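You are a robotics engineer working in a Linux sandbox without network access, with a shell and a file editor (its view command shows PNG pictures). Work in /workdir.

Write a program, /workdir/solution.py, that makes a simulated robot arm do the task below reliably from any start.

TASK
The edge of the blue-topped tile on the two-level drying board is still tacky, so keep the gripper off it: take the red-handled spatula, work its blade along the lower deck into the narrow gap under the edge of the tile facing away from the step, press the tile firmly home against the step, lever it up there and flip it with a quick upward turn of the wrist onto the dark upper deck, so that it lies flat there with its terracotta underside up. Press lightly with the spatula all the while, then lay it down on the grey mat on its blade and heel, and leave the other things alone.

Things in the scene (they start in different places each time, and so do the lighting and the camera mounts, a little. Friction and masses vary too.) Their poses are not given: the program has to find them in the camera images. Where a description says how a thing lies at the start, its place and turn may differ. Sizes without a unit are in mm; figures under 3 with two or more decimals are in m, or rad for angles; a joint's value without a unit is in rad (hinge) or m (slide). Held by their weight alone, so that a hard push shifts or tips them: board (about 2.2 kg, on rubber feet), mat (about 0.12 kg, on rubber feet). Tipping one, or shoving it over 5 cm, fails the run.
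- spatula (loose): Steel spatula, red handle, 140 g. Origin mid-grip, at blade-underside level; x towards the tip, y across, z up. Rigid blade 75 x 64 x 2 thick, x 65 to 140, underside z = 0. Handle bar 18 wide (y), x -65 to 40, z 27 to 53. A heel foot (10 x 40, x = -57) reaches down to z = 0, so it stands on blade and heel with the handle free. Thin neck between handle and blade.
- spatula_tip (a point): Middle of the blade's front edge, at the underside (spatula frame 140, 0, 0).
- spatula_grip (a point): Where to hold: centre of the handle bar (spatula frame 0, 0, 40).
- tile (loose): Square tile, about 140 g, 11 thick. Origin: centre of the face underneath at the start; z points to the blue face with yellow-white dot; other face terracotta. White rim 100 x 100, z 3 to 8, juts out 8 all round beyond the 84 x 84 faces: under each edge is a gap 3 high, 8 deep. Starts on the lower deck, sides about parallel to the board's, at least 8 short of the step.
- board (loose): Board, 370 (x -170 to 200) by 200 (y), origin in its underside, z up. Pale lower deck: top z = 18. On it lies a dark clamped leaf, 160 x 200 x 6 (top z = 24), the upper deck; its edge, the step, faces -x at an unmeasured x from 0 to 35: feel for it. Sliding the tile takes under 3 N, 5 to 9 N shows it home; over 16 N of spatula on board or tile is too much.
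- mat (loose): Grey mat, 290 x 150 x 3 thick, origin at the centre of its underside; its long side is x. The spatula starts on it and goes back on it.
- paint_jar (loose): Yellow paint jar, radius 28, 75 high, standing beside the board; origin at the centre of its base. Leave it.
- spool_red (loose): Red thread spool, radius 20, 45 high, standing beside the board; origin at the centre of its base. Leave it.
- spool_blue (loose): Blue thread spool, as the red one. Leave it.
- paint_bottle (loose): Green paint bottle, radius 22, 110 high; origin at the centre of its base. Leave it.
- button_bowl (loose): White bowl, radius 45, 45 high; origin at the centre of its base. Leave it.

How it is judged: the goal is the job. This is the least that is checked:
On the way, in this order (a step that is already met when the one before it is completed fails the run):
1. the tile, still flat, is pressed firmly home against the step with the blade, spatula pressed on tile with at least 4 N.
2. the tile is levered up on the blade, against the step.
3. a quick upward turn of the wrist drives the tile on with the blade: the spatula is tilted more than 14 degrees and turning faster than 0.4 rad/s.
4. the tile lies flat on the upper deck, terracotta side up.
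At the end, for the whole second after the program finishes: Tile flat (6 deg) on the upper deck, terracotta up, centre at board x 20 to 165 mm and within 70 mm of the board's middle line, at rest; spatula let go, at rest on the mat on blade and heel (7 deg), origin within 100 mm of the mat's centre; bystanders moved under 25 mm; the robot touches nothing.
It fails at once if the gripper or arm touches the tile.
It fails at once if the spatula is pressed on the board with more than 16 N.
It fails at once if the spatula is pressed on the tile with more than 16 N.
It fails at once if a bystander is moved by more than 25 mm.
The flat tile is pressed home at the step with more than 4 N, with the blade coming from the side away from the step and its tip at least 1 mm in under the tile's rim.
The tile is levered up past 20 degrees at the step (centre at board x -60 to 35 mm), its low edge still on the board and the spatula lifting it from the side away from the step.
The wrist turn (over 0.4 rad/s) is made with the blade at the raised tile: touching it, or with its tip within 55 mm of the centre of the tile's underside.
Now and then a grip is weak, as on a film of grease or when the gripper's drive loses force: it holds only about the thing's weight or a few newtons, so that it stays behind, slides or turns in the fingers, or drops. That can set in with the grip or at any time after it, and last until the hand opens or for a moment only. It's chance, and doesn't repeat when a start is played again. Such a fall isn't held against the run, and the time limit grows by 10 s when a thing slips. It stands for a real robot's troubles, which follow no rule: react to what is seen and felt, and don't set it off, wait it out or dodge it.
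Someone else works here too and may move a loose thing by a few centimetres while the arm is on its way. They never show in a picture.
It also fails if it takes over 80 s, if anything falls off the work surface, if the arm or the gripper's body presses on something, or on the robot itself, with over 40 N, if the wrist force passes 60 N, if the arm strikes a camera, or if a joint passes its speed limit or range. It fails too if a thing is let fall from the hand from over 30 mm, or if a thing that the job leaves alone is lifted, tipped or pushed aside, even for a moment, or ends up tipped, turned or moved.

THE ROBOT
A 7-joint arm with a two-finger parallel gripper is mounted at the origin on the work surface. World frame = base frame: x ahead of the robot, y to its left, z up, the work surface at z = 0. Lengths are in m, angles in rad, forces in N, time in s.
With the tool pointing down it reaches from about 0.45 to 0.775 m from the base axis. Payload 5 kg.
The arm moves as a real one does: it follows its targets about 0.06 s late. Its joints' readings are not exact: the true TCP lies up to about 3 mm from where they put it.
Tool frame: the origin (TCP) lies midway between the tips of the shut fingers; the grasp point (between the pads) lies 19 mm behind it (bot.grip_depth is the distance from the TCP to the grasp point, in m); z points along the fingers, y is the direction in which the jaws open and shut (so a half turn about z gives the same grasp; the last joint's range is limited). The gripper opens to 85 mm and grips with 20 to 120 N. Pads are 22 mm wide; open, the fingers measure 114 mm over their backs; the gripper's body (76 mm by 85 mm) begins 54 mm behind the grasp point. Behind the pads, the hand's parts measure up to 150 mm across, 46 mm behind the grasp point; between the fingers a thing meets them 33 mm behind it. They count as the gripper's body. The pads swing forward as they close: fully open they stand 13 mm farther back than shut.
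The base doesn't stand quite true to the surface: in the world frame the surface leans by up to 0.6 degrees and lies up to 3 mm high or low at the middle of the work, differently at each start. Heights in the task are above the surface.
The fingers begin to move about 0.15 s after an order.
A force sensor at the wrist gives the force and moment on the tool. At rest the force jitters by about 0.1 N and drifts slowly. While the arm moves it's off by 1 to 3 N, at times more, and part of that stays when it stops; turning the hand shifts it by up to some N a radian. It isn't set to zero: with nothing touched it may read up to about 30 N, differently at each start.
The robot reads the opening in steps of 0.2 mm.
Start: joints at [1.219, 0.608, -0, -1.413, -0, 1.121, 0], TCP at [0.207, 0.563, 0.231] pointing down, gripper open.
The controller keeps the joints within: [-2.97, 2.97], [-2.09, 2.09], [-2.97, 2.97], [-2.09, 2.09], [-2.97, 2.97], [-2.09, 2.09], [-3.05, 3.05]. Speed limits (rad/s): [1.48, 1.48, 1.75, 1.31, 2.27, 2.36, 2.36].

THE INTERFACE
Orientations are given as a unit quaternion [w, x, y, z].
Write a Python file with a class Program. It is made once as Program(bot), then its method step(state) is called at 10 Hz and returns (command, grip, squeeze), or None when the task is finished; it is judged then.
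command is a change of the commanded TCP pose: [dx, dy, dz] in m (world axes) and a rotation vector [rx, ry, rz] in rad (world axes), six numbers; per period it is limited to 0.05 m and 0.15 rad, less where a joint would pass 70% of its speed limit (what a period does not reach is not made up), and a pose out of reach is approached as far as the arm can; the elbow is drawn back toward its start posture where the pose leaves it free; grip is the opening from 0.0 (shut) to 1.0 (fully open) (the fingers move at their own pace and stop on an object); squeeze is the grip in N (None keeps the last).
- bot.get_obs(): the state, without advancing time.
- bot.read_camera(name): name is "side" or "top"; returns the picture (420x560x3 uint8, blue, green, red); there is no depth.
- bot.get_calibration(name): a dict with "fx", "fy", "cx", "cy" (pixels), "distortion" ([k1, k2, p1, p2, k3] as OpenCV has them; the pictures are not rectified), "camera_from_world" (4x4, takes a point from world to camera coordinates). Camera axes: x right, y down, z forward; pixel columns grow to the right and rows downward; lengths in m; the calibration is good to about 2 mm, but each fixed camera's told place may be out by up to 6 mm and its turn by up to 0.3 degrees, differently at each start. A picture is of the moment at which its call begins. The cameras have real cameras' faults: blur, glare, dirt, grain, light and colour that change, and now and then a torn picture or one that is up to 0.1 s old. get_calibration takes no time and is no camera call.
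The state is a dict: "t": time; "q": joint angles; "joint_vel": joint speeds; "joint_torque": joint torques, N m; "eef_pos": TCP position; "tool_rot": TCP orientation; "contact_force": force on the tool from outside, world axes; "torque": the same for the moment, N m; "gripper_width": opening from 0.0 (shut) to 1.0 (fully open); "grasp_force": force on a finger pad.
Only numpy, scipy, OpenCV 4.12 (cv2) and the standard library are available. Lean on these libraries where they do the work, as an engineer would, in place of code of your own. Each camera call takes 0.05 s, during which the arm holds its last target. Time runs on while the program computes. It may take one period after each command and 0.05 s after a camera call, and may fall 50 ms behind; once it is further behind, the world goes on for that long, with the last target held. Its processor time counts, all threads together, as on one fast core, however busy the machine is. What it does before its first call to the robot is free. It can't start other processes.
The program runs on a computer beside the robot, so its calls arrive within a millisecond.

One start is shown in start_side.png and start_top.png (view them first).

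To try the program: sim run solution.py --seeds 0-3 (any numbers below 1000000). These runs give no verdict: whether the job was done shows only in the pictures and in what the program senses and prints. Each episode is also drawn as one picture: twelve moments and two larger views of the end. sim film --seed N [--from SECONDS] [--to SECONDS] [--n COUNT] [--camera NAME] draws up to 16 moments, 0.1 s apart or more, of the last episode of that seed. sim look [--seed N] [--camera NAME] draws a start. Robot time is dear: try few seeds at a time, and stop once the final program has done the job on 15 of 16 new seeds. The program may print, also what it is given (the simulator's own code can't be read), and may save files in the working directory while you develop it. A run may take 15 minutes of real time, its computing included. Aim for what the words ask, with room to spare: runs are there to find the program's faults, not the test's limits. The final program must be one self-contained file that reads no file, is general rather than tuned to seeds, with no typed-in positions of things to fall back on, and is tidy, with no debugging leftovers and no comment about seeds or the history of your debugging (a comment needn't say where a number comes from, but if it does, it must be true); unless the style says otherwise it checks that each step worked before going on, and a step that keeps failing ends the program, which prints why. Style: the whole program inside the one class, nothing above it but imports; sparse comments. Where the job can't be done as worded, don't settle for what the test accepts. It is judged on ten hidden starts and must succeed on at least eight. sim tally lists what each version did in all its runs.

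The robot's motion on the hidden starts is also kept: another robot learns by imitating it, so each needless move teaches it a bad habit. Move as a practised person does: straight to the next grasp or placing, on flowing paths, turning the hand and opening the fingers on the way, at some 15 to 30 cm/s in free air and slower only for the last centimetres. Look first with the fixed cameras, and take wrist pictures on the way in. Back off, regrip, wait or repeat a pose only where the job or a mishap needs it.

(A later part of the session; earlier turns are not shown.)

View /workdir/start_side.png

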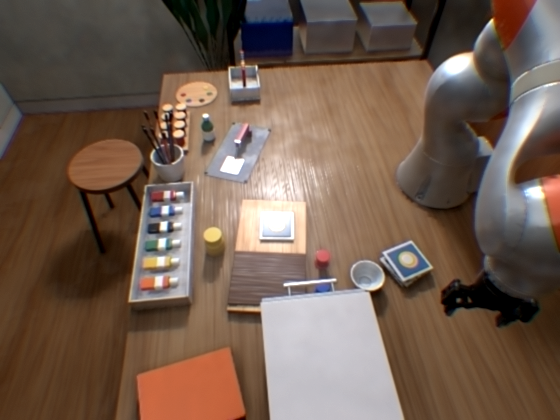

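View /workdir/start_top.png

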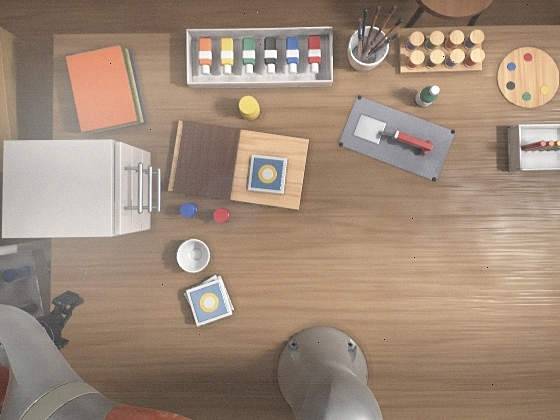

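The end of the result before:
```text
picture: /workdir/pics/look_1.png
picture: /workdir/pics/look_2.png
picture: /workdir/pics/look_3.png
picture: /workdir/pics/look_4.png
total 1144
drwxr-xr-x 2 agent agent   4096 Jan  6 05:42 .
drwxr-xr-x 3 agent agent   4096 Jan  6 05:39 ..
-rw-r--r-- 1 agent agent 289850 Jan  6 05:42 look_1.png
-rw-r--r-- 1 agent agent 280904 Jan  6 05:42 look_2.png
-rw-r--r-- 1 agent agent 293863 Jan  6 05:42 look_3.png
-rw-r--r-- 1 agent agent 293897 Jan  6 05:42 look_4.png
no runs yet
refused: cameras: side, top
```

```bash
cd /workdir; for s in 2 3 4 5 6 7 8 9; do sim look --seed $s --camera top; done; python3 -c "
import cv2,numpy as np
im=[cv2.imread(f'pics/look_{i}.png') for i in range(4,13)]
print(im[0].shape)
cv2.imwrite('m.png',np.vstack([np.hstack(im[i*3:i*3+3]) for i in range(3)]))"
```

View /workdir/m.png

```text
picture: /workdir/pics/look_6.png
picture: /workdir/pics/look_7.png
picture: /workdir/pics/look_8.png
picture: /workdir/pics/look_9.png
picture: /workdir/pics/look_10.png
picture: /workdir/pics/look_11.png
picture: /workdir/pics/look_12.png
picture: /workdir/pics/look_13.png
(420, 560, 3)
[ WARN:0@0.013] global loadsave.cpp:275 findDecoder imread_('pics/look_5.png'): can't open/read file: check file path/integrity
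Traceback (most recent call last):
  File "<string>", line 5, in <module>
    cv2.imwrite('m.png',np.vstack([np.hstack(im[i*3:i*3+3]) for i in range(3)]))
                                   ~~~~~~~~~^^^^^^^^^^^^^^^
ValueError: all the input arrays must have same number of dimensions, but the array at index 0 has 3 dimension(s) and the array at index 1 has 1 dimension(s)
```

```text
The path /workdir/m.png does not exist. Please provide a valid path.
```

```bash
cd /workdir; ls pics; python3 -c "
import cv2,numpy as np
im=[cv2.imread(f'pics/look_{i}.png') for i in [4,6,7,8,9,10,11,12,13]]
cv2.imwrite('m.png',np.vstack([np.hstack(im[i*3:i*3+3]) for i in range(3)]))"
```

View /workdir/m.png

```text
look_1.png
look_10.png
look_11.png
look_12.png
look_13.png
look_2.png
look_3.png
look_4.png
look_6.png
look_7.png
look_8.png
look_9.png
```

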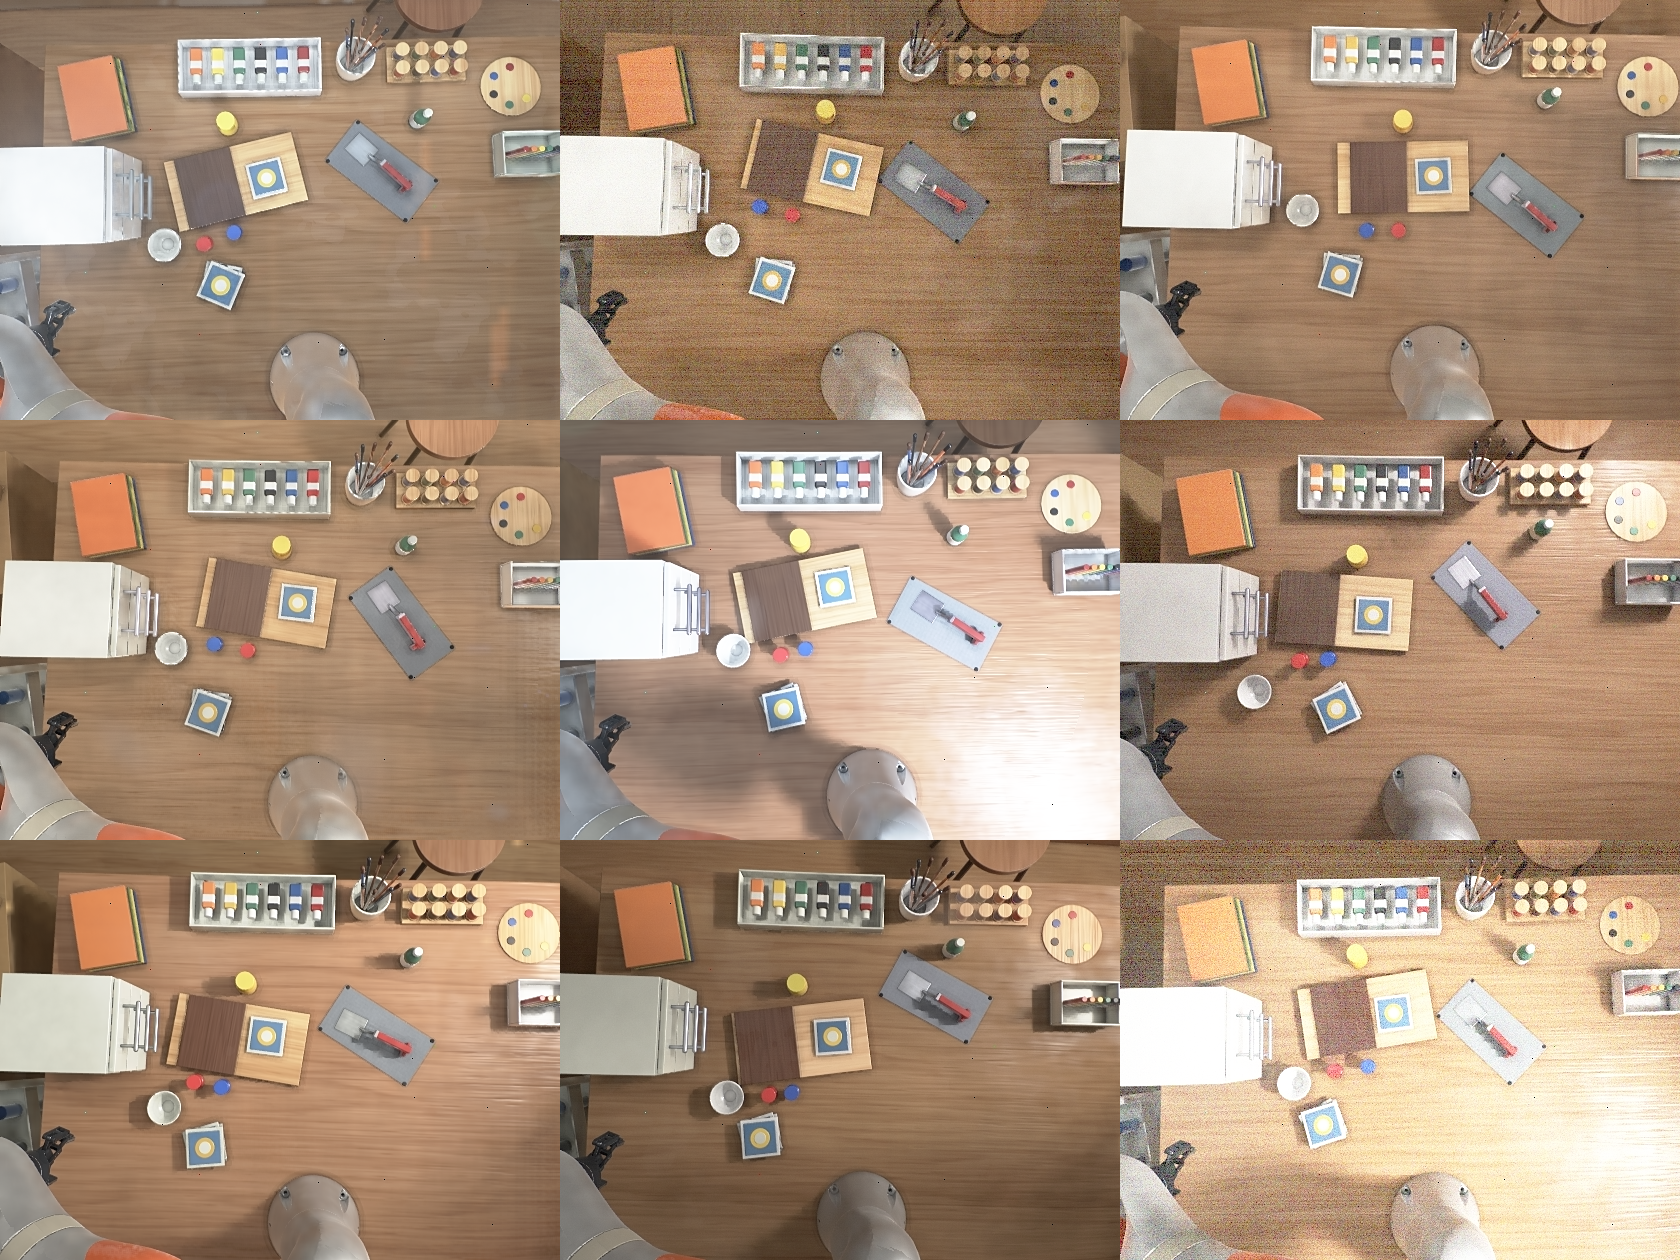

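```bash
cd /workdir; mkdir -p data; cat > cap.py <<'E'
import numpy as np, pickle, os
class Program:
    def __init__(s,bot): s.bot=bot
    def step(s,st):
        b=s.bot
        d={'st':st,'cal':{n:b.get_calibration(n) for n in('top','side')},'im':{n:[b.read_camera(n) for _ in range(3)] for n in('top','side')}}
        k=len(os.listdir('/workdir/data'))
        pickle.dump(d,open(f'/workdir/data/c_{abs(hash(d["im"]["top"][0].tobytes()))%100000}.pkl','wb'))
        if k==0: print(st,d['cal'],b.grip_depth,[a for a in dir(b) if a[0]!='_'])
        return None
E
time sim run cap.py --seeds 0-11; ls -lt data
```

```text
seed 0: ran (1.6 s)
  peaks (forces smoothed over 0.04 s; joint_speed as a share of its limit): {'wrist_N': 0.02, 'joint_speed': 0.0}
seed 1: ran (1.6 s)
  peaks (forces smoothed over 0.04 s; joint_speed as a share of its limit): {'wrist_N': 0.03, 'joint_speed': 0.0}
  printed:
    {'t': 0.0, 'q': array([ 1.21900208e+00,  6.07805263e-01,  2.03776988e-06, -1.41320712e+00,
            3.07926568e-06,  1.12060523e+00, -4.57242900e-06]), 'joint_vel': array([-0.00124651, -0.00033479,  0.00167889,  0.00095575,  0.00090782,
            0.00100359,  0.00062165]), 'joint_torque': array([-5.02615667e-01, -5.79272408e+01, -6.75157004e-01,  2.40735997e+01,
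           -6.19636690e-01,  1.98661262e-02,  5.57977391e-02]), 'eef_pos': array([0.20674156, 0.56323734, 0.23131537]), 'tool_rot': array([ 5.53132674e-06,  8.19932348e-01,  5.72460430e-01, -1.13604983e-05]), 'contact_force': array([ 1.26080642, -8.59307095, -3.82591108]), 'torque': array([-0.09016163,  0.02127199, -0.10008441]), 'grasp_force': 0.0, 'gripper_width': 1.0000585480093676} {'top': {'fx': 430.5, 'fy': 430.5, 'cx': 279.58750000000003, 'cy': 182.8125, 'distortion': array([ 0.16, -0.22,  0.  ,  0.  ,  0.  ]), 'camera_from_world': array([[-2.01568796e-02, -9.99795431e-01, -1.67241702e-03,
             1.02543104e-01],
           [-9.97184694e-01,  2.02250269e-02, -7.22054985e-02,
             5.28350534e-01],
           [ 7.22245521e-02,  2.12271116e-04, -9.97388374e-01,
             1.19899502e+00],
           [ 0.00000000e+00,  0.00000000e+00,  0.00000000e+00,
             1.00000000e+00]])}, 'side': {'fx': 384.8016666666667, 'fy': 384.8016666666667, 'cx': 279.5, 'cy': 209.5, 'distortion': array([-0.05,  0.06,  0.  ,  0.  ,  0.  ]), 'camera_from_world': array([[-0.98968936,  0.14310857, -0.00590881,  0.51084076],
           [ 0.11160322,  0.74463817, -0.65807196, -0.08938727],
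           [-0.08977581, -0.65194626, -0.75293185,  1.30122056],
           [ 0.        ,  0.        ,  0.        ,  1.        ]])}} 0.0187 ['PlanningError', 'get_calibration', 'get_obs', 'grip_depth', 'read_camera']
seed 2: ran (1.6 s)
  peaks (forces smoothed over 0.04 s; joint_speed as a share of its limit): {'wrist_N': 0.03, 'joint_speed': 0.0}
seed 3: ran (1.6 s)
  peaks (forces smoothed over 0.04 s; joint_speed as a share of its limit): {'wrist_N': 0.03, 'joint_speed': 0.0}
seed 4: ran (1.6 s)
  peaks (forces smoothed over 0.04 s; joint_speed as a share of its limit): {'wrist_N': 0.02, 'joint_speed': 0.0}
seed 5: ran (1.6 s)
  peaks (forces smoothed over 0.04 s; joint_speed as a share of its limit): {'wrist_N': 0.03, 'joint_speed': 0.0}
seed 6: ran (1.6 s)
  peaks (forces smoothed over 0.04 s; joint_speed as a share of its limit): {'wrist_N': 0.03, 'joint_speed': 0.0}
seed 7: ran (1.6 s)
  peaks (forces smoothed over 0.04 s; joint_speed as a share of its limit): {'wrist_N': 0.05, 'joint_speed': 0.0}
seed 8: ran (1.6 s)
  peaks (forces smoothed over 0.04 s; joint_speed as a share of its limit): {'wrist_N': 0.03, 'joint_speed': 0.0}
seed 9: ran (1.6 s)
  peaks (forces smoothed over 0.04 s; joint_speed as a share of its limit): {'wrist_N': 0.03, 'joint_speed': 0.0}
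seed 10: ran (1.6 s)
  peaks (forces smoothed over 0.04 s; joint_speed as a share of its limit): {'wrist_N': 0.02, 'joint_speed': 0.0}
seed 11: ran (1.6 s)
  peaks (forces smoothed over 0.04 s; joint_speed as a share of its limit): {'wrist_N': 0.03, 'joint_speed': 0.0}
12 run
total 49680
-rw-r--r-- 1 agent agent 4235324 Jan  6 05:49 c_97801.pkl
-rw-r--r-- 1 agent agent 4235324 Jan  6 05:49 c_60089.pkl
-rw-r--r-- 1 agent agent 4235324 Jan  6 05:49 c_58459.pkl
-rw-r--r-- 1 agent agent 4235324 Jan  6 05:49 c_33970.pkl
-rw-r--r-- 1 agent agent 4235324 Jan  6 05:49 c_22359.pkl
-rw-r--r-- 1 agent agent 4235324 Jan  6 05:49 c_58284.pkl
-rw-r--r-- 1 agent agent 4235324 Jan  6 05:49 c_3193.pkl
-rw-r--r-- 1 agent agent 4235324 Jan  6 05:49 c_80886.pkl
-rw-r--r-- 1 agent agent 4235324 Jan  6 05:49 c_76572.pkl
-rw-r--r-- 1 agent agent 4235324 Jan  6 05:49 c_42455.pkl
-rw-r--r-- 1 agent agent 4235324 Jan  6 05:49 c_75752.pkl
-rw-r--r-- 1 agent agent 4235324 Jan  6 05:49 c_94767.pkl

real	0m13.982s
user	0m0.021s
sys	0m0.007s
```

```bash
cd /workdir; cat > ortho.py <<'E'
import cv2,numpy as np,pickle,glob
def proj(c,P):
    T=c['camera_from_world'];p=P@T[:3,:3].T+T[:3,3];x=p[...,0]/p[...,2];y=p[...,1]/p[...,2]
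    r=x*x+y*y;k=c['distortion'];f=1+k[0]*r+k[1]*r*r+k[4]*r**3
    return np.stack([c['fx']*x*f+c['cx'],c['fy']*y*f+c['cy']],-1).astype(np.float32)
def ortho(im,c,z,x0=.3,x1=.85,y0=-.5,y1=.55,s=.0012):
    X,Y=np.meshgrid(np.arange(x1,x0,-s),np.arange(y1,y0,-s),indexing='ij')
    uv=proj(c,np.stack([X,Y,0*X+z],-1));return cv2.remap(im,uv,None,cv2.INTER_CUBIC)
if __name__=='__main__':
    rows=[]
    for f in sorted(glob.glob('data/c_*'))[:12]:
        d=pickle.load(open(f,'rb'))
        for n in('top','side'):print(n,np.linalg.inv(d['cal'][n]['camera_from_world'])[:3,3],end=' ')
        print()
        rows.append(np.hstack([ortho(np.median(d['im'][n],0).astype(np.uint8),d['cal'][n],.02) for n in('top','side')]))
    for k in range(3):cv2.imwrite(f'm{k}.png',np.vstack(rows[4*k:4*k+4]))
E
python3 ortho.py
```

View /workdir/m0.png

View /workdir/m1.png

```text
top [0.4232017  0.07158643 1.21846514] side [0.60232299 0.81509043 0.93906655] 
top [0.44044953 0.07998845 1.24050416] side [0.64587395 0.81579195 0.9408841 ] 
top [0.450803   0.09463171 1.23804431] side [0.64451816 0.84680304 0.92934131] 
top [0.44136243 0.09926725 1.23826947] side [0.61931574 0.83861906 0.95189389] 
top [0.47798817 0.07461342 1.22980678] side [0.63189503 0.82589685 0.92712506] 
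top [0.46834371 0.10039203 1.22941367] side [0.64304548 0.82938812 0.94824756] 
top [0.43424625 0.08683811 1.24113264] side [0.62819735 0.82798174 0.94876711] 
top [0.44428126 0.08749791 1.23673189] side [0.59563679 0.84817525 0.91221305] 
top [0.44982776 0.07356892 1.21516095] side [0.62530067 0.8218491  0.91767161] 
top [0.44229154 0.09222855 1.22387941] side [0.60790921 0.82994292 0.93630504] 
top [0.44233314 0.09158171 1.23418501] side [0.6323677  0.84178137 0.92392561] 
top [0.47738337 0.07646658 1.24571522] side [0.64868368 0.84218415 0.95348343]
```

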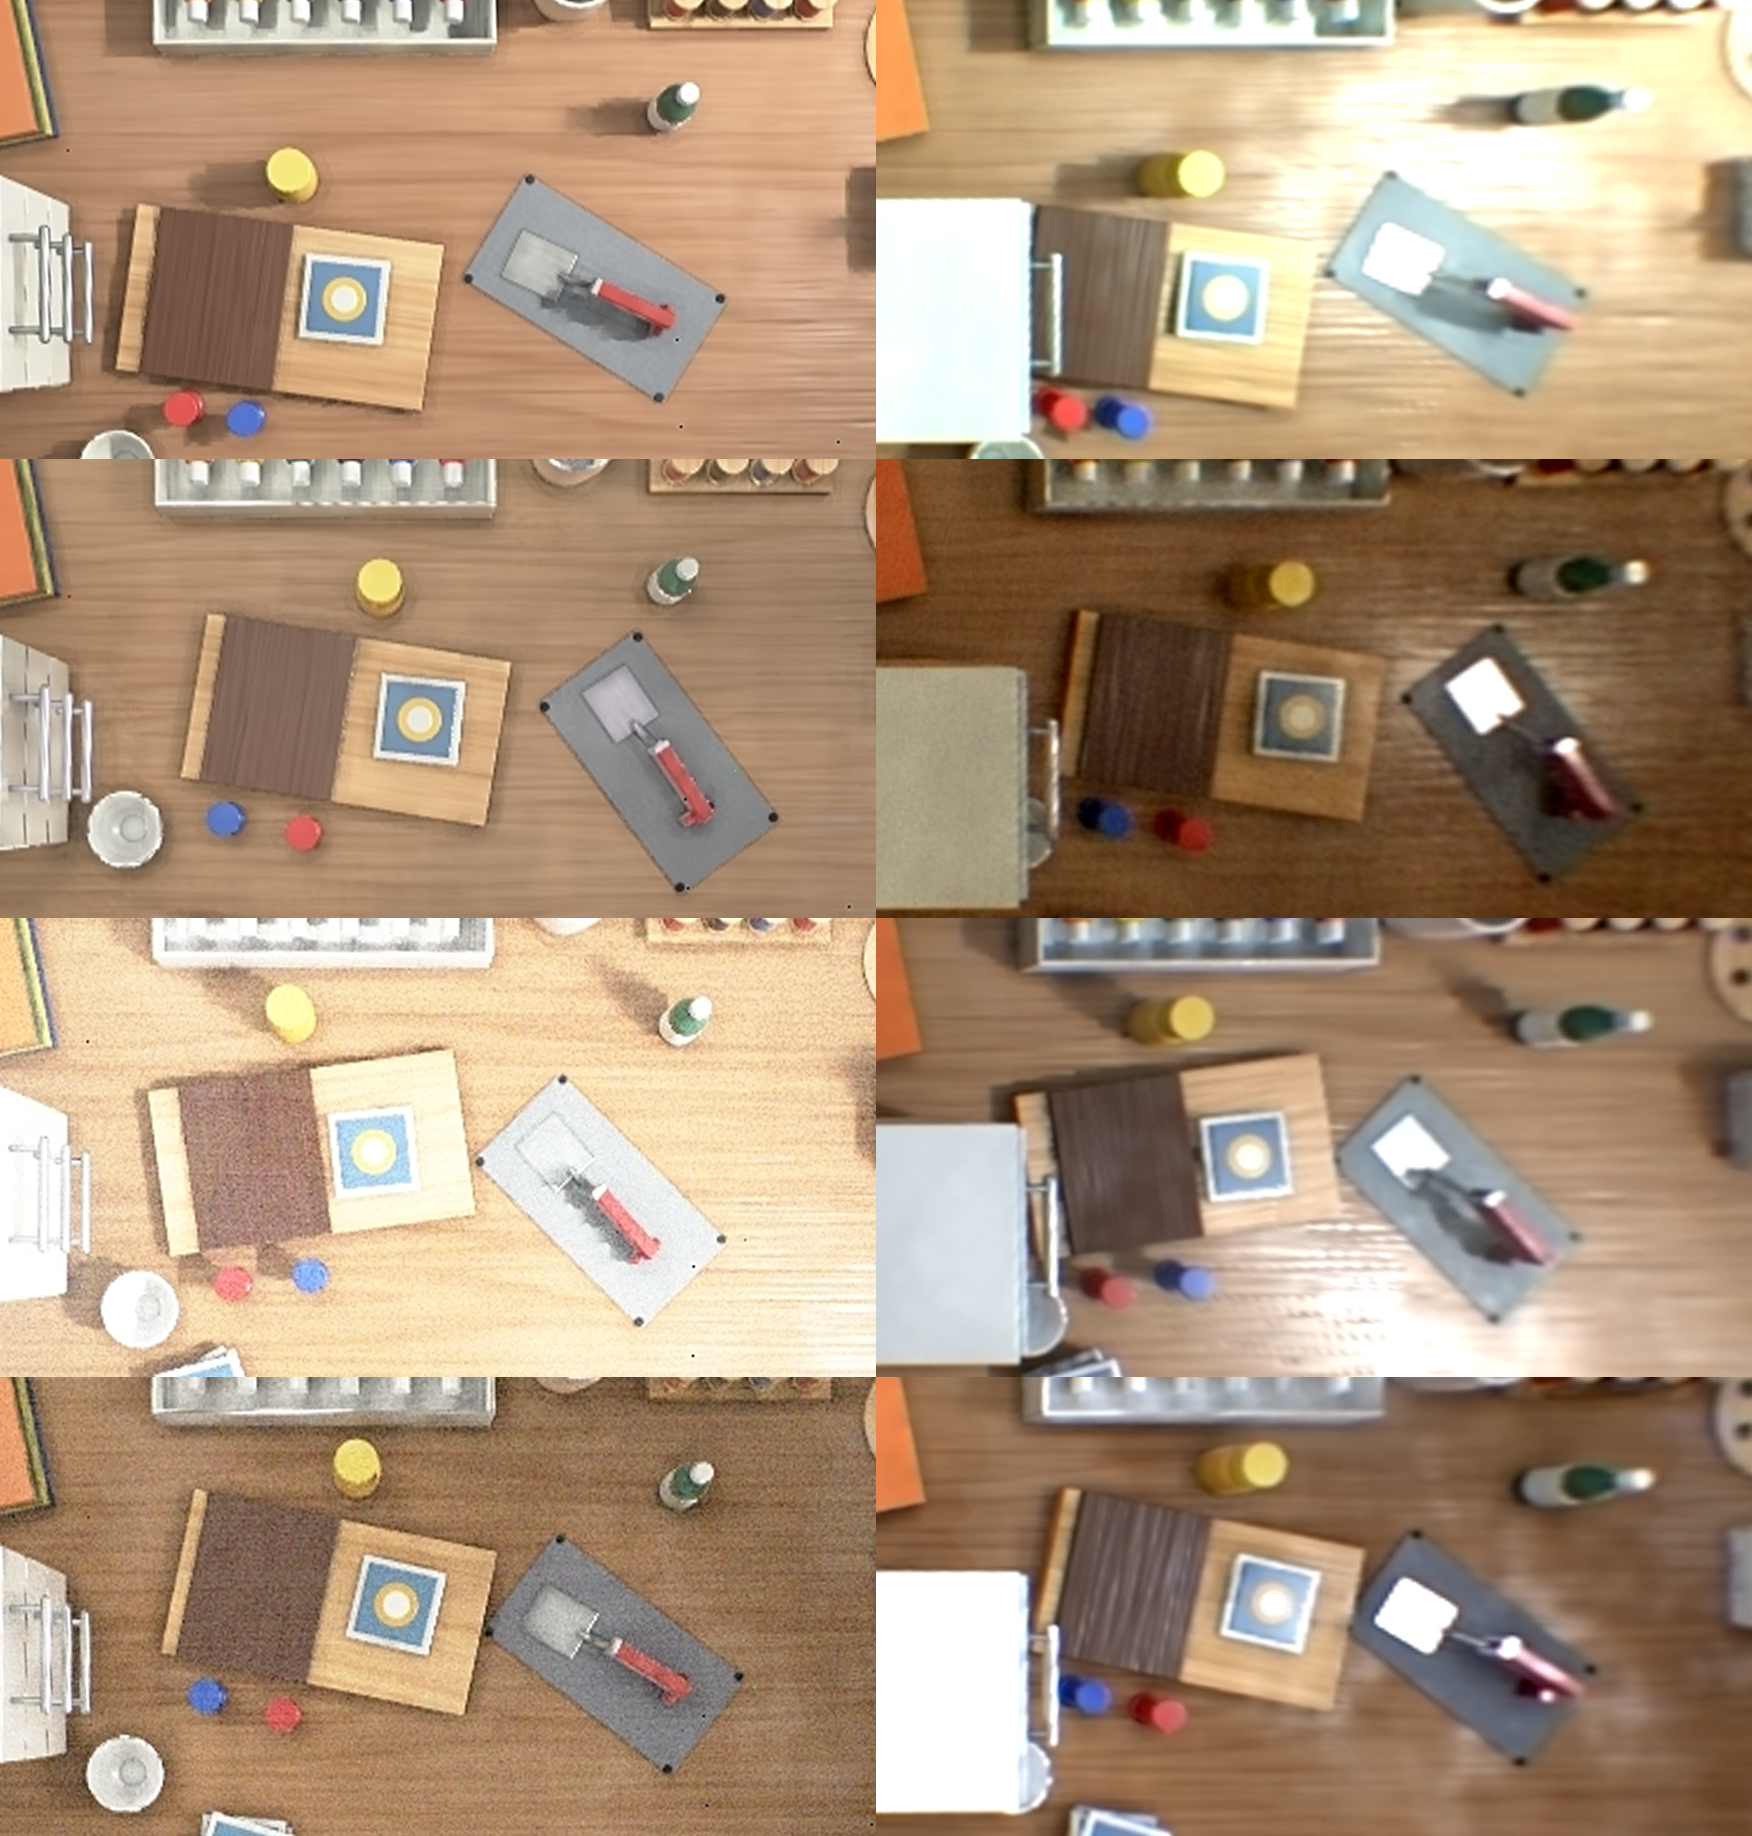

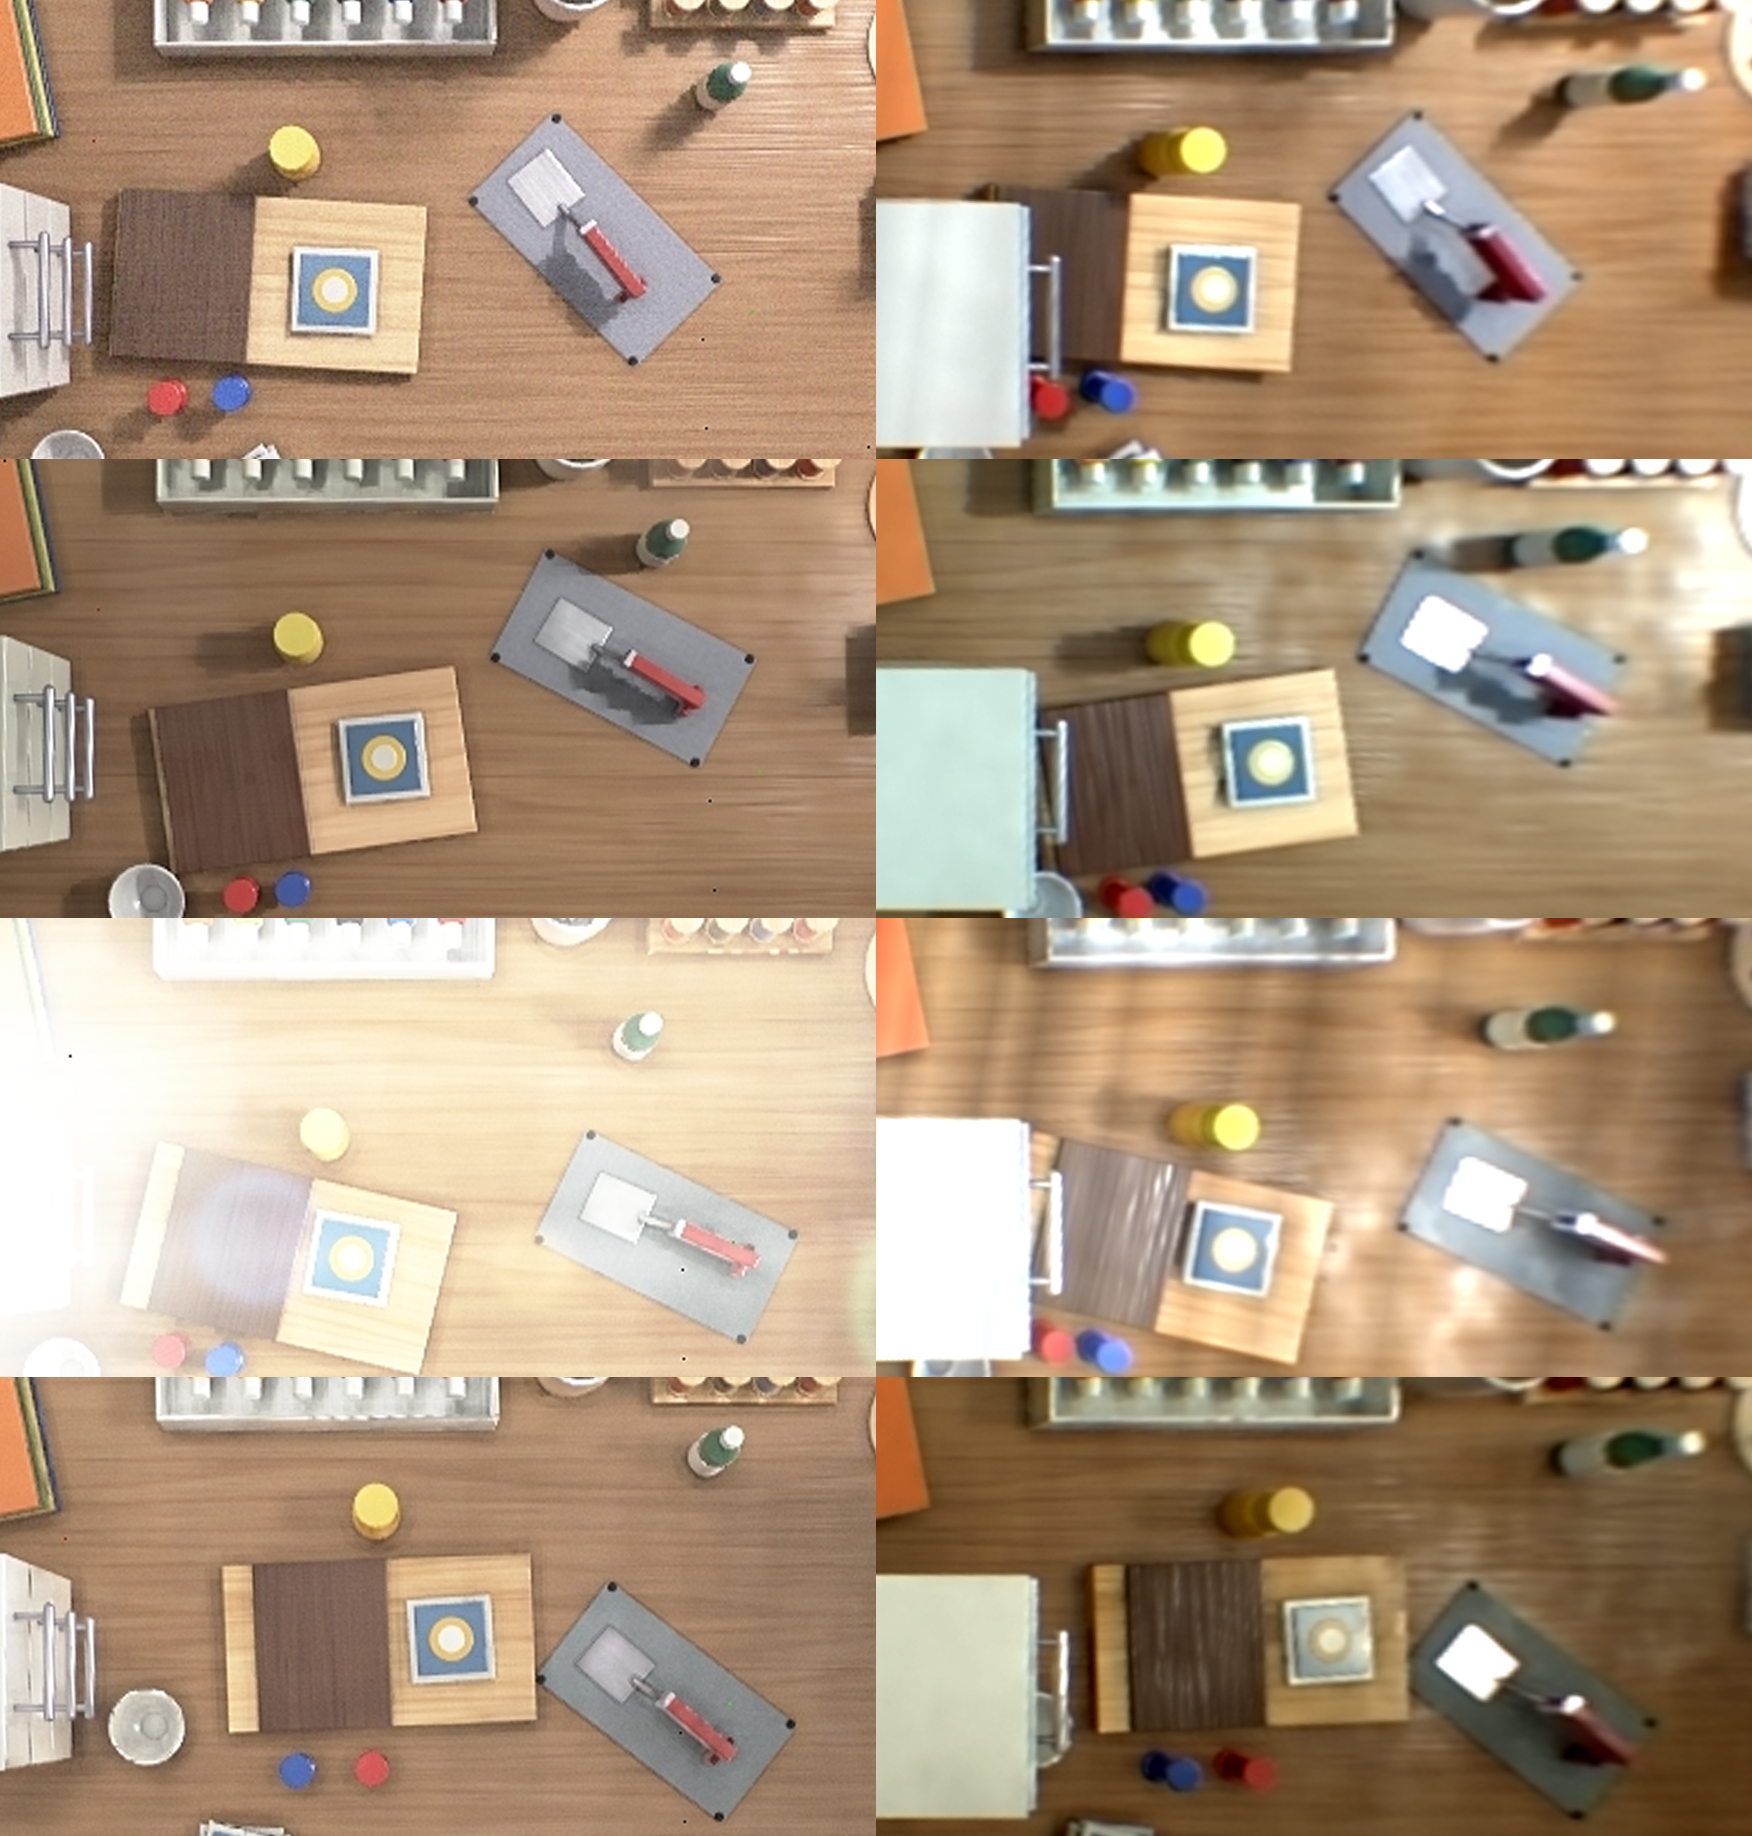

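```bash
cd /workdir; cat > vis.py <<'E'
import cv2
import numpy as np
from scipy.spatial.transform import Rotation as Rot


class Program:
    # ---- vision: a pose is [x, y, z, yaw, pitch, roll]; models are in mm ----

    def look(self, names=("top", "side"), frames=1):
        for name in names:
            shots = [self.bot.read_camera(name) for _ in range(frames)]
            if frames == 3:
                a, b, c = shots
                shots = [cv2.max(cv2.min(a, b), cv2.min(cv2.max(a, b), c))]
            lab = cv2.cvtColor(shots[0], cv2.COLOR_BGR2Lab).astype(np.float32)
            self.image[name] = cv2.GaussianBlur(lab, (0, 0), 0.6)

    def sample(self, name, points):
        cal = self.cal[name]
        p = cv2.transform(np.float32(points), cal["camera_from_world"][:3])
        x, y = p[..., 0] / p[..., 2], p[..., 1] / p[..., 2]
        k1, k2, p1, p2, k3 = map(float, cal["distortion"])
        r = x * x + y * y
        f = 1 + r * (k1 + r * (k2 + r * k3)) + 2 * (p1 * y + p2 * x)
        u = cal["fx"] * (x * f + p2 * r) + cal["cx"]
        v = cal["fy"] * (y * f + p1 * r) + cal["cy"]
        return cv2.remap(self.image[name], np.float32(u), np.float32(v), cv2.INTER_LINEAR,
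                         borderMode=cv2.BORDER_REPLICATE)

    @staticmethod
    def edge(a, b, out, contrast, count, reach=3.0):
        """Rows of (point inside, point outside, expected Lab contrast) along an edge."""
        points = np.linspace(a, b, 2 * count + 1)[1::2]
        out = reach * np.array(out)
        return np.hstack([points - out, points + out, np.tile(contrast, (count, 1))])

    def box(self, x0, x1, y, z, contrast, count, reach=3.0):
        return [self.edge((x0, -y, z), (x0, y, z), (-1, 0, 0), contrast, count, reach),
                self.edge((x0, -y, z), (x1, -y, z), (0, -1, 0), contrast, count, reach),
                self.edge((x0, y, z), (x1, y, z), (0, 1, 0), contrast, count, reach),
                self.edge((x1, -y, z), (x1, y, z), (1, 0, 0), contrast, count, reach)]

    def outline(self, thing, name, pose):
        if thing == "tile":
            rows = self.box(-42, 42, 42, 11, (-0.5, 0, -1), 8)
            for a in np.arange(16) * np.pi / 8:
                out = np.array([np.cos(a), np.sin(a), 0])
                p = 25 * out + (0, 0, 11)
                rows.append(self.edge(p, p, out, (0.2, 0, 1), 1, 4))
        elif thing == "flipped":
            rows = self.box(-42, 42, 42, 11, (-0.3, 1.5, 0.5), 8) + self.box(-50, 50, 50, 8, (0.5, 0, 0), 8)
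        elif thing == "leaf":
            rows = self.box(0, 160, 100, 6, (-0.5, 0, -1.5), 12, 4)
            rows.append(self.edge((0, -100, 6), (0, 100, 6), (-1, 0, 0), (-0.4, 0, -0.8), 20))
            rows += self.box(-165, 0, 100, 0, (0.5, 0, 1), 8, 4)[1:3]
        elif thing == "mat":
            rows = self.box(-145, 145, 75, 3, (0, -1, -2), 12, 4)
            for x, y in ((1, 1), (1, -1), (-1, 1), (-1, -1)):
                dot = np.array([139 * x, 69 * y, 3])
                for out in ((10, 0, 0), (-10, 0, 0), (0, 10, 0), (0, -10, 0)):
                    rows.append(np.r_[dot, dot + out, -0.5, 0, 0])
        else:
            eye = np.linalg.inv(self.cal[name]["camera_from_world"])[:3, 3]
            view = Rot.from_euler("ZYX", pose[3:]).inv().apply(eye - pose[:3])
            across = np.cross((1, 0, 0), view) / np.hypot(view[1], view[2])
            rows = self.box(65, 140, 32, 2, (0.7, 0, 0), 6)
            for out in (across, -across):
                corner = np.sign(out) * (0, 9, 13) + (0, 0, 40)
                rows.append(self.edge(corner - (48, 0, 0), corner + (38, 0, 0), out, (0, 1.5, 0), 10, 4))
            rows.append(self.edge((39, -7, 53), (39, 7, 53), (1, 0, 0), (-0.3, 1, 0), 4, 4))
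            rows.append(self.edge((-65, -7, 53), (-65, 7, 53), (-1, 0, 0), (0, 1.5, 0), 4, 4))
        rows = np.vstack(rows)
        return np.float32(np.vstack([rows[:, :3], rows[:, 3:6]]) / 1000), np.float32(rows[:, 6:])

    def match(self, name, outline, poses):
        points, contrast = outline
        turn = np.float32(Rot.from_euler("ZYX", poses[:, 3:]).as_matrix())
        colour = self.sample(name, points @ turn.transpose(0, 2, 1) + np.float32(poses[:, None, :3]))
        inside, outside = np.split(colour, 2, axis=1)
        d = np.einsum("ijk,jk->ij", inside - outside, contrast)
        return (d / (np.abs(d) + 15)).mean(axis=1)

    def fit(self, thing, pose, spread, names=("top", "side"), rounds=7, count=100):
        """Cross-entropy search for the pose whose outline best matches the pictures."""
        outlines = {name: self.outline(thing, name, pose) for name in names}
        spread = np.array(spread, float)
        for _ in range(rounds):
            poses = pose + spread * self.rng.standard_normal((count, 6))
            poses[0] = pose
            score = np.mean([self.match(n, outlines[n], poses) for n in names], axis=0)
            elite = poses[np.argsort(-score)[:10]]
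            pose, spread = elite[:4].mean(axis=0), 0.3 * spread + 0.7 * elite.std(axis=0)
        return elite[0], score.max()

    def search(self, thing, z, centre=(0.53, 0), half=(0.36, 0.6), name="top", peaks=3):
        """Template search of a plan view; returns refined (pose, score) pairs, best first."""
        cell, height, channel, turn, patches = {
            "tile": (4, 11, (0, 0, -1), 90, [(-56, 56, 56, 0), (-42, 42, 42, 1), (-21, 21, 21, 0)]),
            "flipped": (4, 11, (0.3, 1, 1), 90, [(-62, 62, 62, 0), (-48, 48, 48, 1)]),
            "leaf": (9, 6, (0.4, 0, 1), 360, [(-200, 160, 125, 0), (-180, 0, 100, 1), (0, 160, 100, -1),
                                              (-125, -25, 50, 0)]),
            "mat": (9, 3, (0, -1, -1), 180, [(-170, 170, 100, 0), (-145, 145, 75, 1)]),
            "spatula": (6, 48, (0, 1, -0.3), 180, [(-72, 72, 28, 0), (-52, 52, 10, 1)]),
        }[thing]
        xs, ys = (np.arange(c - h, c + h, cell / 1000) for c, h in zip(centre, half))
        grid = np.stack(np.broadcast_arrays(xs[:, None], ys, z + height / 1000), axis=-1)
        plan = self.sample(name, grid) @ np.float32(channel)
        n = int(np.hypot(patches[0][0], patches[0][2]) / cell)
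        gx, gy = np.mgrid[-n:n + 1, -n:n + 1] * cell
        yaws = np.radians(np.arange(0, turn, 12))
        maps = []
        for yaw in yaws:
            x, y = gx * np.cos(yaw) + gy * np.sin(yaw), gy * np.cos(yaw) - gx * np.sin(yaw)
            template = np.full(x.shape, np.nan, np.float32)
            for x0, x1, width, value in patches:
                template[(x > x0) & (x < x1) & (np.abs(y) < width)] = value
            template = np.nan_to_num(template - np.nanmean(template))
            maps.append(cv2.filter2D(plan, -1, template, borderType=cv2.BORDER_REPLICATE))
        maps = np.array(maps)
        best, found = maps.max(axis=0), []
        spread = np.array([cell / 1500, cell / 1500, 0, 0.07, 0, 0])
        for _ in range(peaks):
            j, i = cv2.minMaxLoc(best)[3]
            cv2.circle(best, (j, i), 50 // cell, -np.inf, -1)
            yaw = yaws[maps[:, i, j].argmax()]
            ahead = 0.0125 if thing == "spatula" else 0
            for a in (yaw, yaw - np.pi) if ahead else (yaw,):
                pose = np.array([xs[i] + ahead * np.cos(a), ys[j] + ahead * np.sin(a), z, a, 0, 0])
                found.append(self.fit(thing, pose, spread, (name,), 6, 60))
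        return self.fit(thing, max(found, key=lambda f: f[1])[0], spread / 3, (name,))
E
cat > tv.py <<'E'
import pickle,glob,time,numpy as np,cv2
from vis import *
cv2.setNumThreads(1)
np.set_printoptions(precision=1,suppress=True,linewidth=200)
class B:
    def __init__(s,d):s.d=d;s.k=0
    def read_camera(s,n):s.k+=1;return s.d['im'][n][s.k%3]
avg={}
for f in sorted(glob.glob('data/c_*')):
    d=pickle.load(open(f,'rb'));P=Program();P.bot=B(d);P.cal=d['cal'];P.image={};P.rng=np.random.default_rng(0)
    t=time.process_time();P.look(frames=3)
    r={}
    r['leaf']=P.search('leaf',.018);l=r['leaf'][0];u=np.array([np.cos(l[3]),np.sin(l[3])])
    r['tile']=P.search('tile',.018,l[:2]-.08*u,(.13,.13),peaks=1)
    r['mat']=P.search('mat',0);r['spatula']=P.search('spatula',.003)
    print(f,round(time.process_time()-t,2))
    for k,(p,s) in r.items():
        p2,s2=P.fit(k,p,[.005,.007,0,.02,0,0],('side',))
        print('  %8s'%k,p[:2]*1000,'%.1f %.2f |'%(np.degrees(p[3]),s),(p2-p)[:2]*1000,'%.1f %.2f'%(np.degrees(p2[3]-p[3]),s2))
        for n,pp in(('top',p),('side',p2)):
            Y,X=np.mgrid[-110:110:.5,-200:200:.5]
            g=np.stack([X,Y,0*X+{'leaf':6,'tile':11,'mat':3,'spatula':53 if n=='top' else 2}[k]],-1)/1000
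            avg.setdefault((k,n),[]).append(P.sample(n,g@Rot.from_euler('ZYX',pp[3:]).as_matrix().T+pp[:3]))
im=np.vstack([np.hstack([cv2.cvtColor(np.mean(avg[k,n],0).astype(np.uint8),cv2.COLOR_Lab2BGR) for n in('top','side')]) for k in r])
cv2.imwrite('m.png',im)
E
python3 tv.py
```

View /workdir/m.png

```text
data/c_22359.pkl 0.31
      leaf [478.1 211.5] 83.4 0.59 | [2.9 1.7] 0.9 0.53
      tile [491.1 137.8] 84.5 0.77 | [2.1 2.8] 0.1 0.60
       mat [ 505.5 -165.6] 58.3 0.72 | [2.7 3.5] -0.1 0.52
   spatula [ 489.1 -194.3] 65.1 0.58 | [4.3 2.3] -0.2 0.38
data/c_3193.pkl 0.08
      leaf [537.7 137.3] 81.1 0.60 | [5.2 3. ] 0.2 0.52
      tile [537.4  48.4] 84.2 0.75 | [5.2 2.1] 0.6 0.59
       mat [ 487.4 -243.9] 36.9 0.68 | [ 6.8 -1.1] 0.5 0.42
   spatula [ 471.7 -256.3] 34.1 0.59 | [ 5.8 -0.8] 0.5 0.50
data/c_33970.pkl 0.08
      leaf [572.7 165.5] 97.0 0.63 | [-3.7 11.4] 1.0 0.48
      tile [569.4 102.3] 5.9 0.66 | [-3.5 10.5] 0.6 0.66
       mat [ 512.2 -173.9] 44.8 0.70 | [-0.9  8.8] 0.8 0.47
   spatula [ 491.3 -187.3] 41.1 0.47 | [-1.8  9. ] 0.8 0.46
data/c_42455.pkl 0.08
      leaf [581.1 162.2] 78.4 0.64 | [1.9 6.2] 0.6 0.54
      tile [576.4  76.1] 77.3 0.75 | [3.2 9.6] -1.1 0.60
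       mat [ 518.5 -189.8] 52.6 0.69 | [ 5.1 12.4] 0.3 0.46
   spatula [ 505.5 -214.7] 59.5 0.59 | [ 3.4 10.6] -0.6 0.47
data/c_58284.pkl 0.08
      leaf [511.1 247.3] 87.4 0.46 | [3.3 6.6] 0.4 0.45
      tile [501.7 149. ] 87.9 0.76 | [1.6 3.9] -0.5 0.74
       mat [ 563.5 -165.6] 45.0 0.71 | [1.2 2.5] -0.1 0.60
   spatula [ 544.9 -172.1] 38.4 0.63 | [6.1 4.8] 0.4 0.48
data/c_58459.pkl 0.08
      leaf [474.  191.3] 98.4 0.60 | [-1.3 -1.1] -0.6 0.57
      tile [491.6  90.8] 5.6 0.77 | [-3.5 -5.2] 0.1 0.73
       mat [ 613.2 -200.7] 62.3 0.68 | [-3.5 -5.4] 0.3 0.54
   spatula [ 588.1 -231.2] 59.2 0.58 | [-4.3 -8.7] -0.0 0.40
data/c_60089.pkl 0.08
      leaf [ 377.8 -250.8] 333.5 0.33 | [  1.6 -11.1] 0.7 0.25
      tile [ 392.1 -320.7] 65.8 0.20 | [ 12.8 -34.8] 3.7 0.11
       mat [ 468.1 -252.9] 63.8 0.64 | [12.8  0.2] 0.2 0.52
   spatula [ 462.2 -291.1] 66.5 0.52 | [12.9 -4.4] 0.3 0.26
data/c_75752.pkl 0.09
      leaf [530.8  83.4] 92.8 0.64 | [0.6 6.8] -0.5 0.55
      tile [535.5  10.3] 94.1 0.75 | [-0.4  6.5] -0.6 0.42
       mat [ 460.9 -252.2] 52.5 0.68 | [-0.9  1.1] -0.7 0.40
   spatula [ 438.8 -271.7] 49.8 0.54 | [-2.6  2.2] -1.0 0.52
data/c_76572.pkl 0.09
      leaf [612.  121.8] 76.6 0.55 | [-10.4   3.3] 1.0 0.55
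      tile [587.1  35.9] 76.2 0.76 | [-7.3  2. ] 0.9 0.52
       mat [ 530.2 -225.8] 64.3 0.70 | [-2.9  3.6] -0.8 0.46
   spatula [ 506.5 -262.4] 69.4 0.59 | [-5.9  1.6] -0.3 0.50
data/c_80886.pkl 0.08
      leaf [548.6 178.5] 99.6 0.58 | [5.3 3.6] 0.7 0.46
      tile [566.8  94. ] 9.3 0.73 | [2.9 2.5] 0.2 0.54
       mat [ 461.9 -210.9] 60.5 0.71 | [4.9 3.7] 0.5 0.55
   spatula [ 448.7 -254.7] 59.9 0.38 | [1.7 0.3] 0.8 0.28
data/c_94767.pkl 0.09
      leaf [543.1 211.9] 101.9 0.63 | [ 2.  -6.7] -0.4 0.60
      tile [546.4 129.5] 14.0 0.75 | [ 3.  -7.7] -0.7 0.73
       mat [ 561.2 -196.6] 51.1 0.71 | [ 3.9 -9.2] 0.1 0.56
   spatula [ 551.8 -218.6] 46.5 0.57 | [  1.5 -10.2] 3.1 0.31
data/c_97801.pkl 0.09
      leaf [547.6  67.2] 85.8 0.67 | [ 1.4 10.1] 0.1 0.52
      tile [545.6  -7.9] 84.5 0.78 | [-0.5  9.5] 1.1 0.51
       mat [ 468.3 -332.4] 49.6 0.71 | [1.2 8.2] 0.6 0.43
   spatula [ 449.7 -342.3] 54.1 0.60 | [0.8 7.6] -0.4 0.48
```

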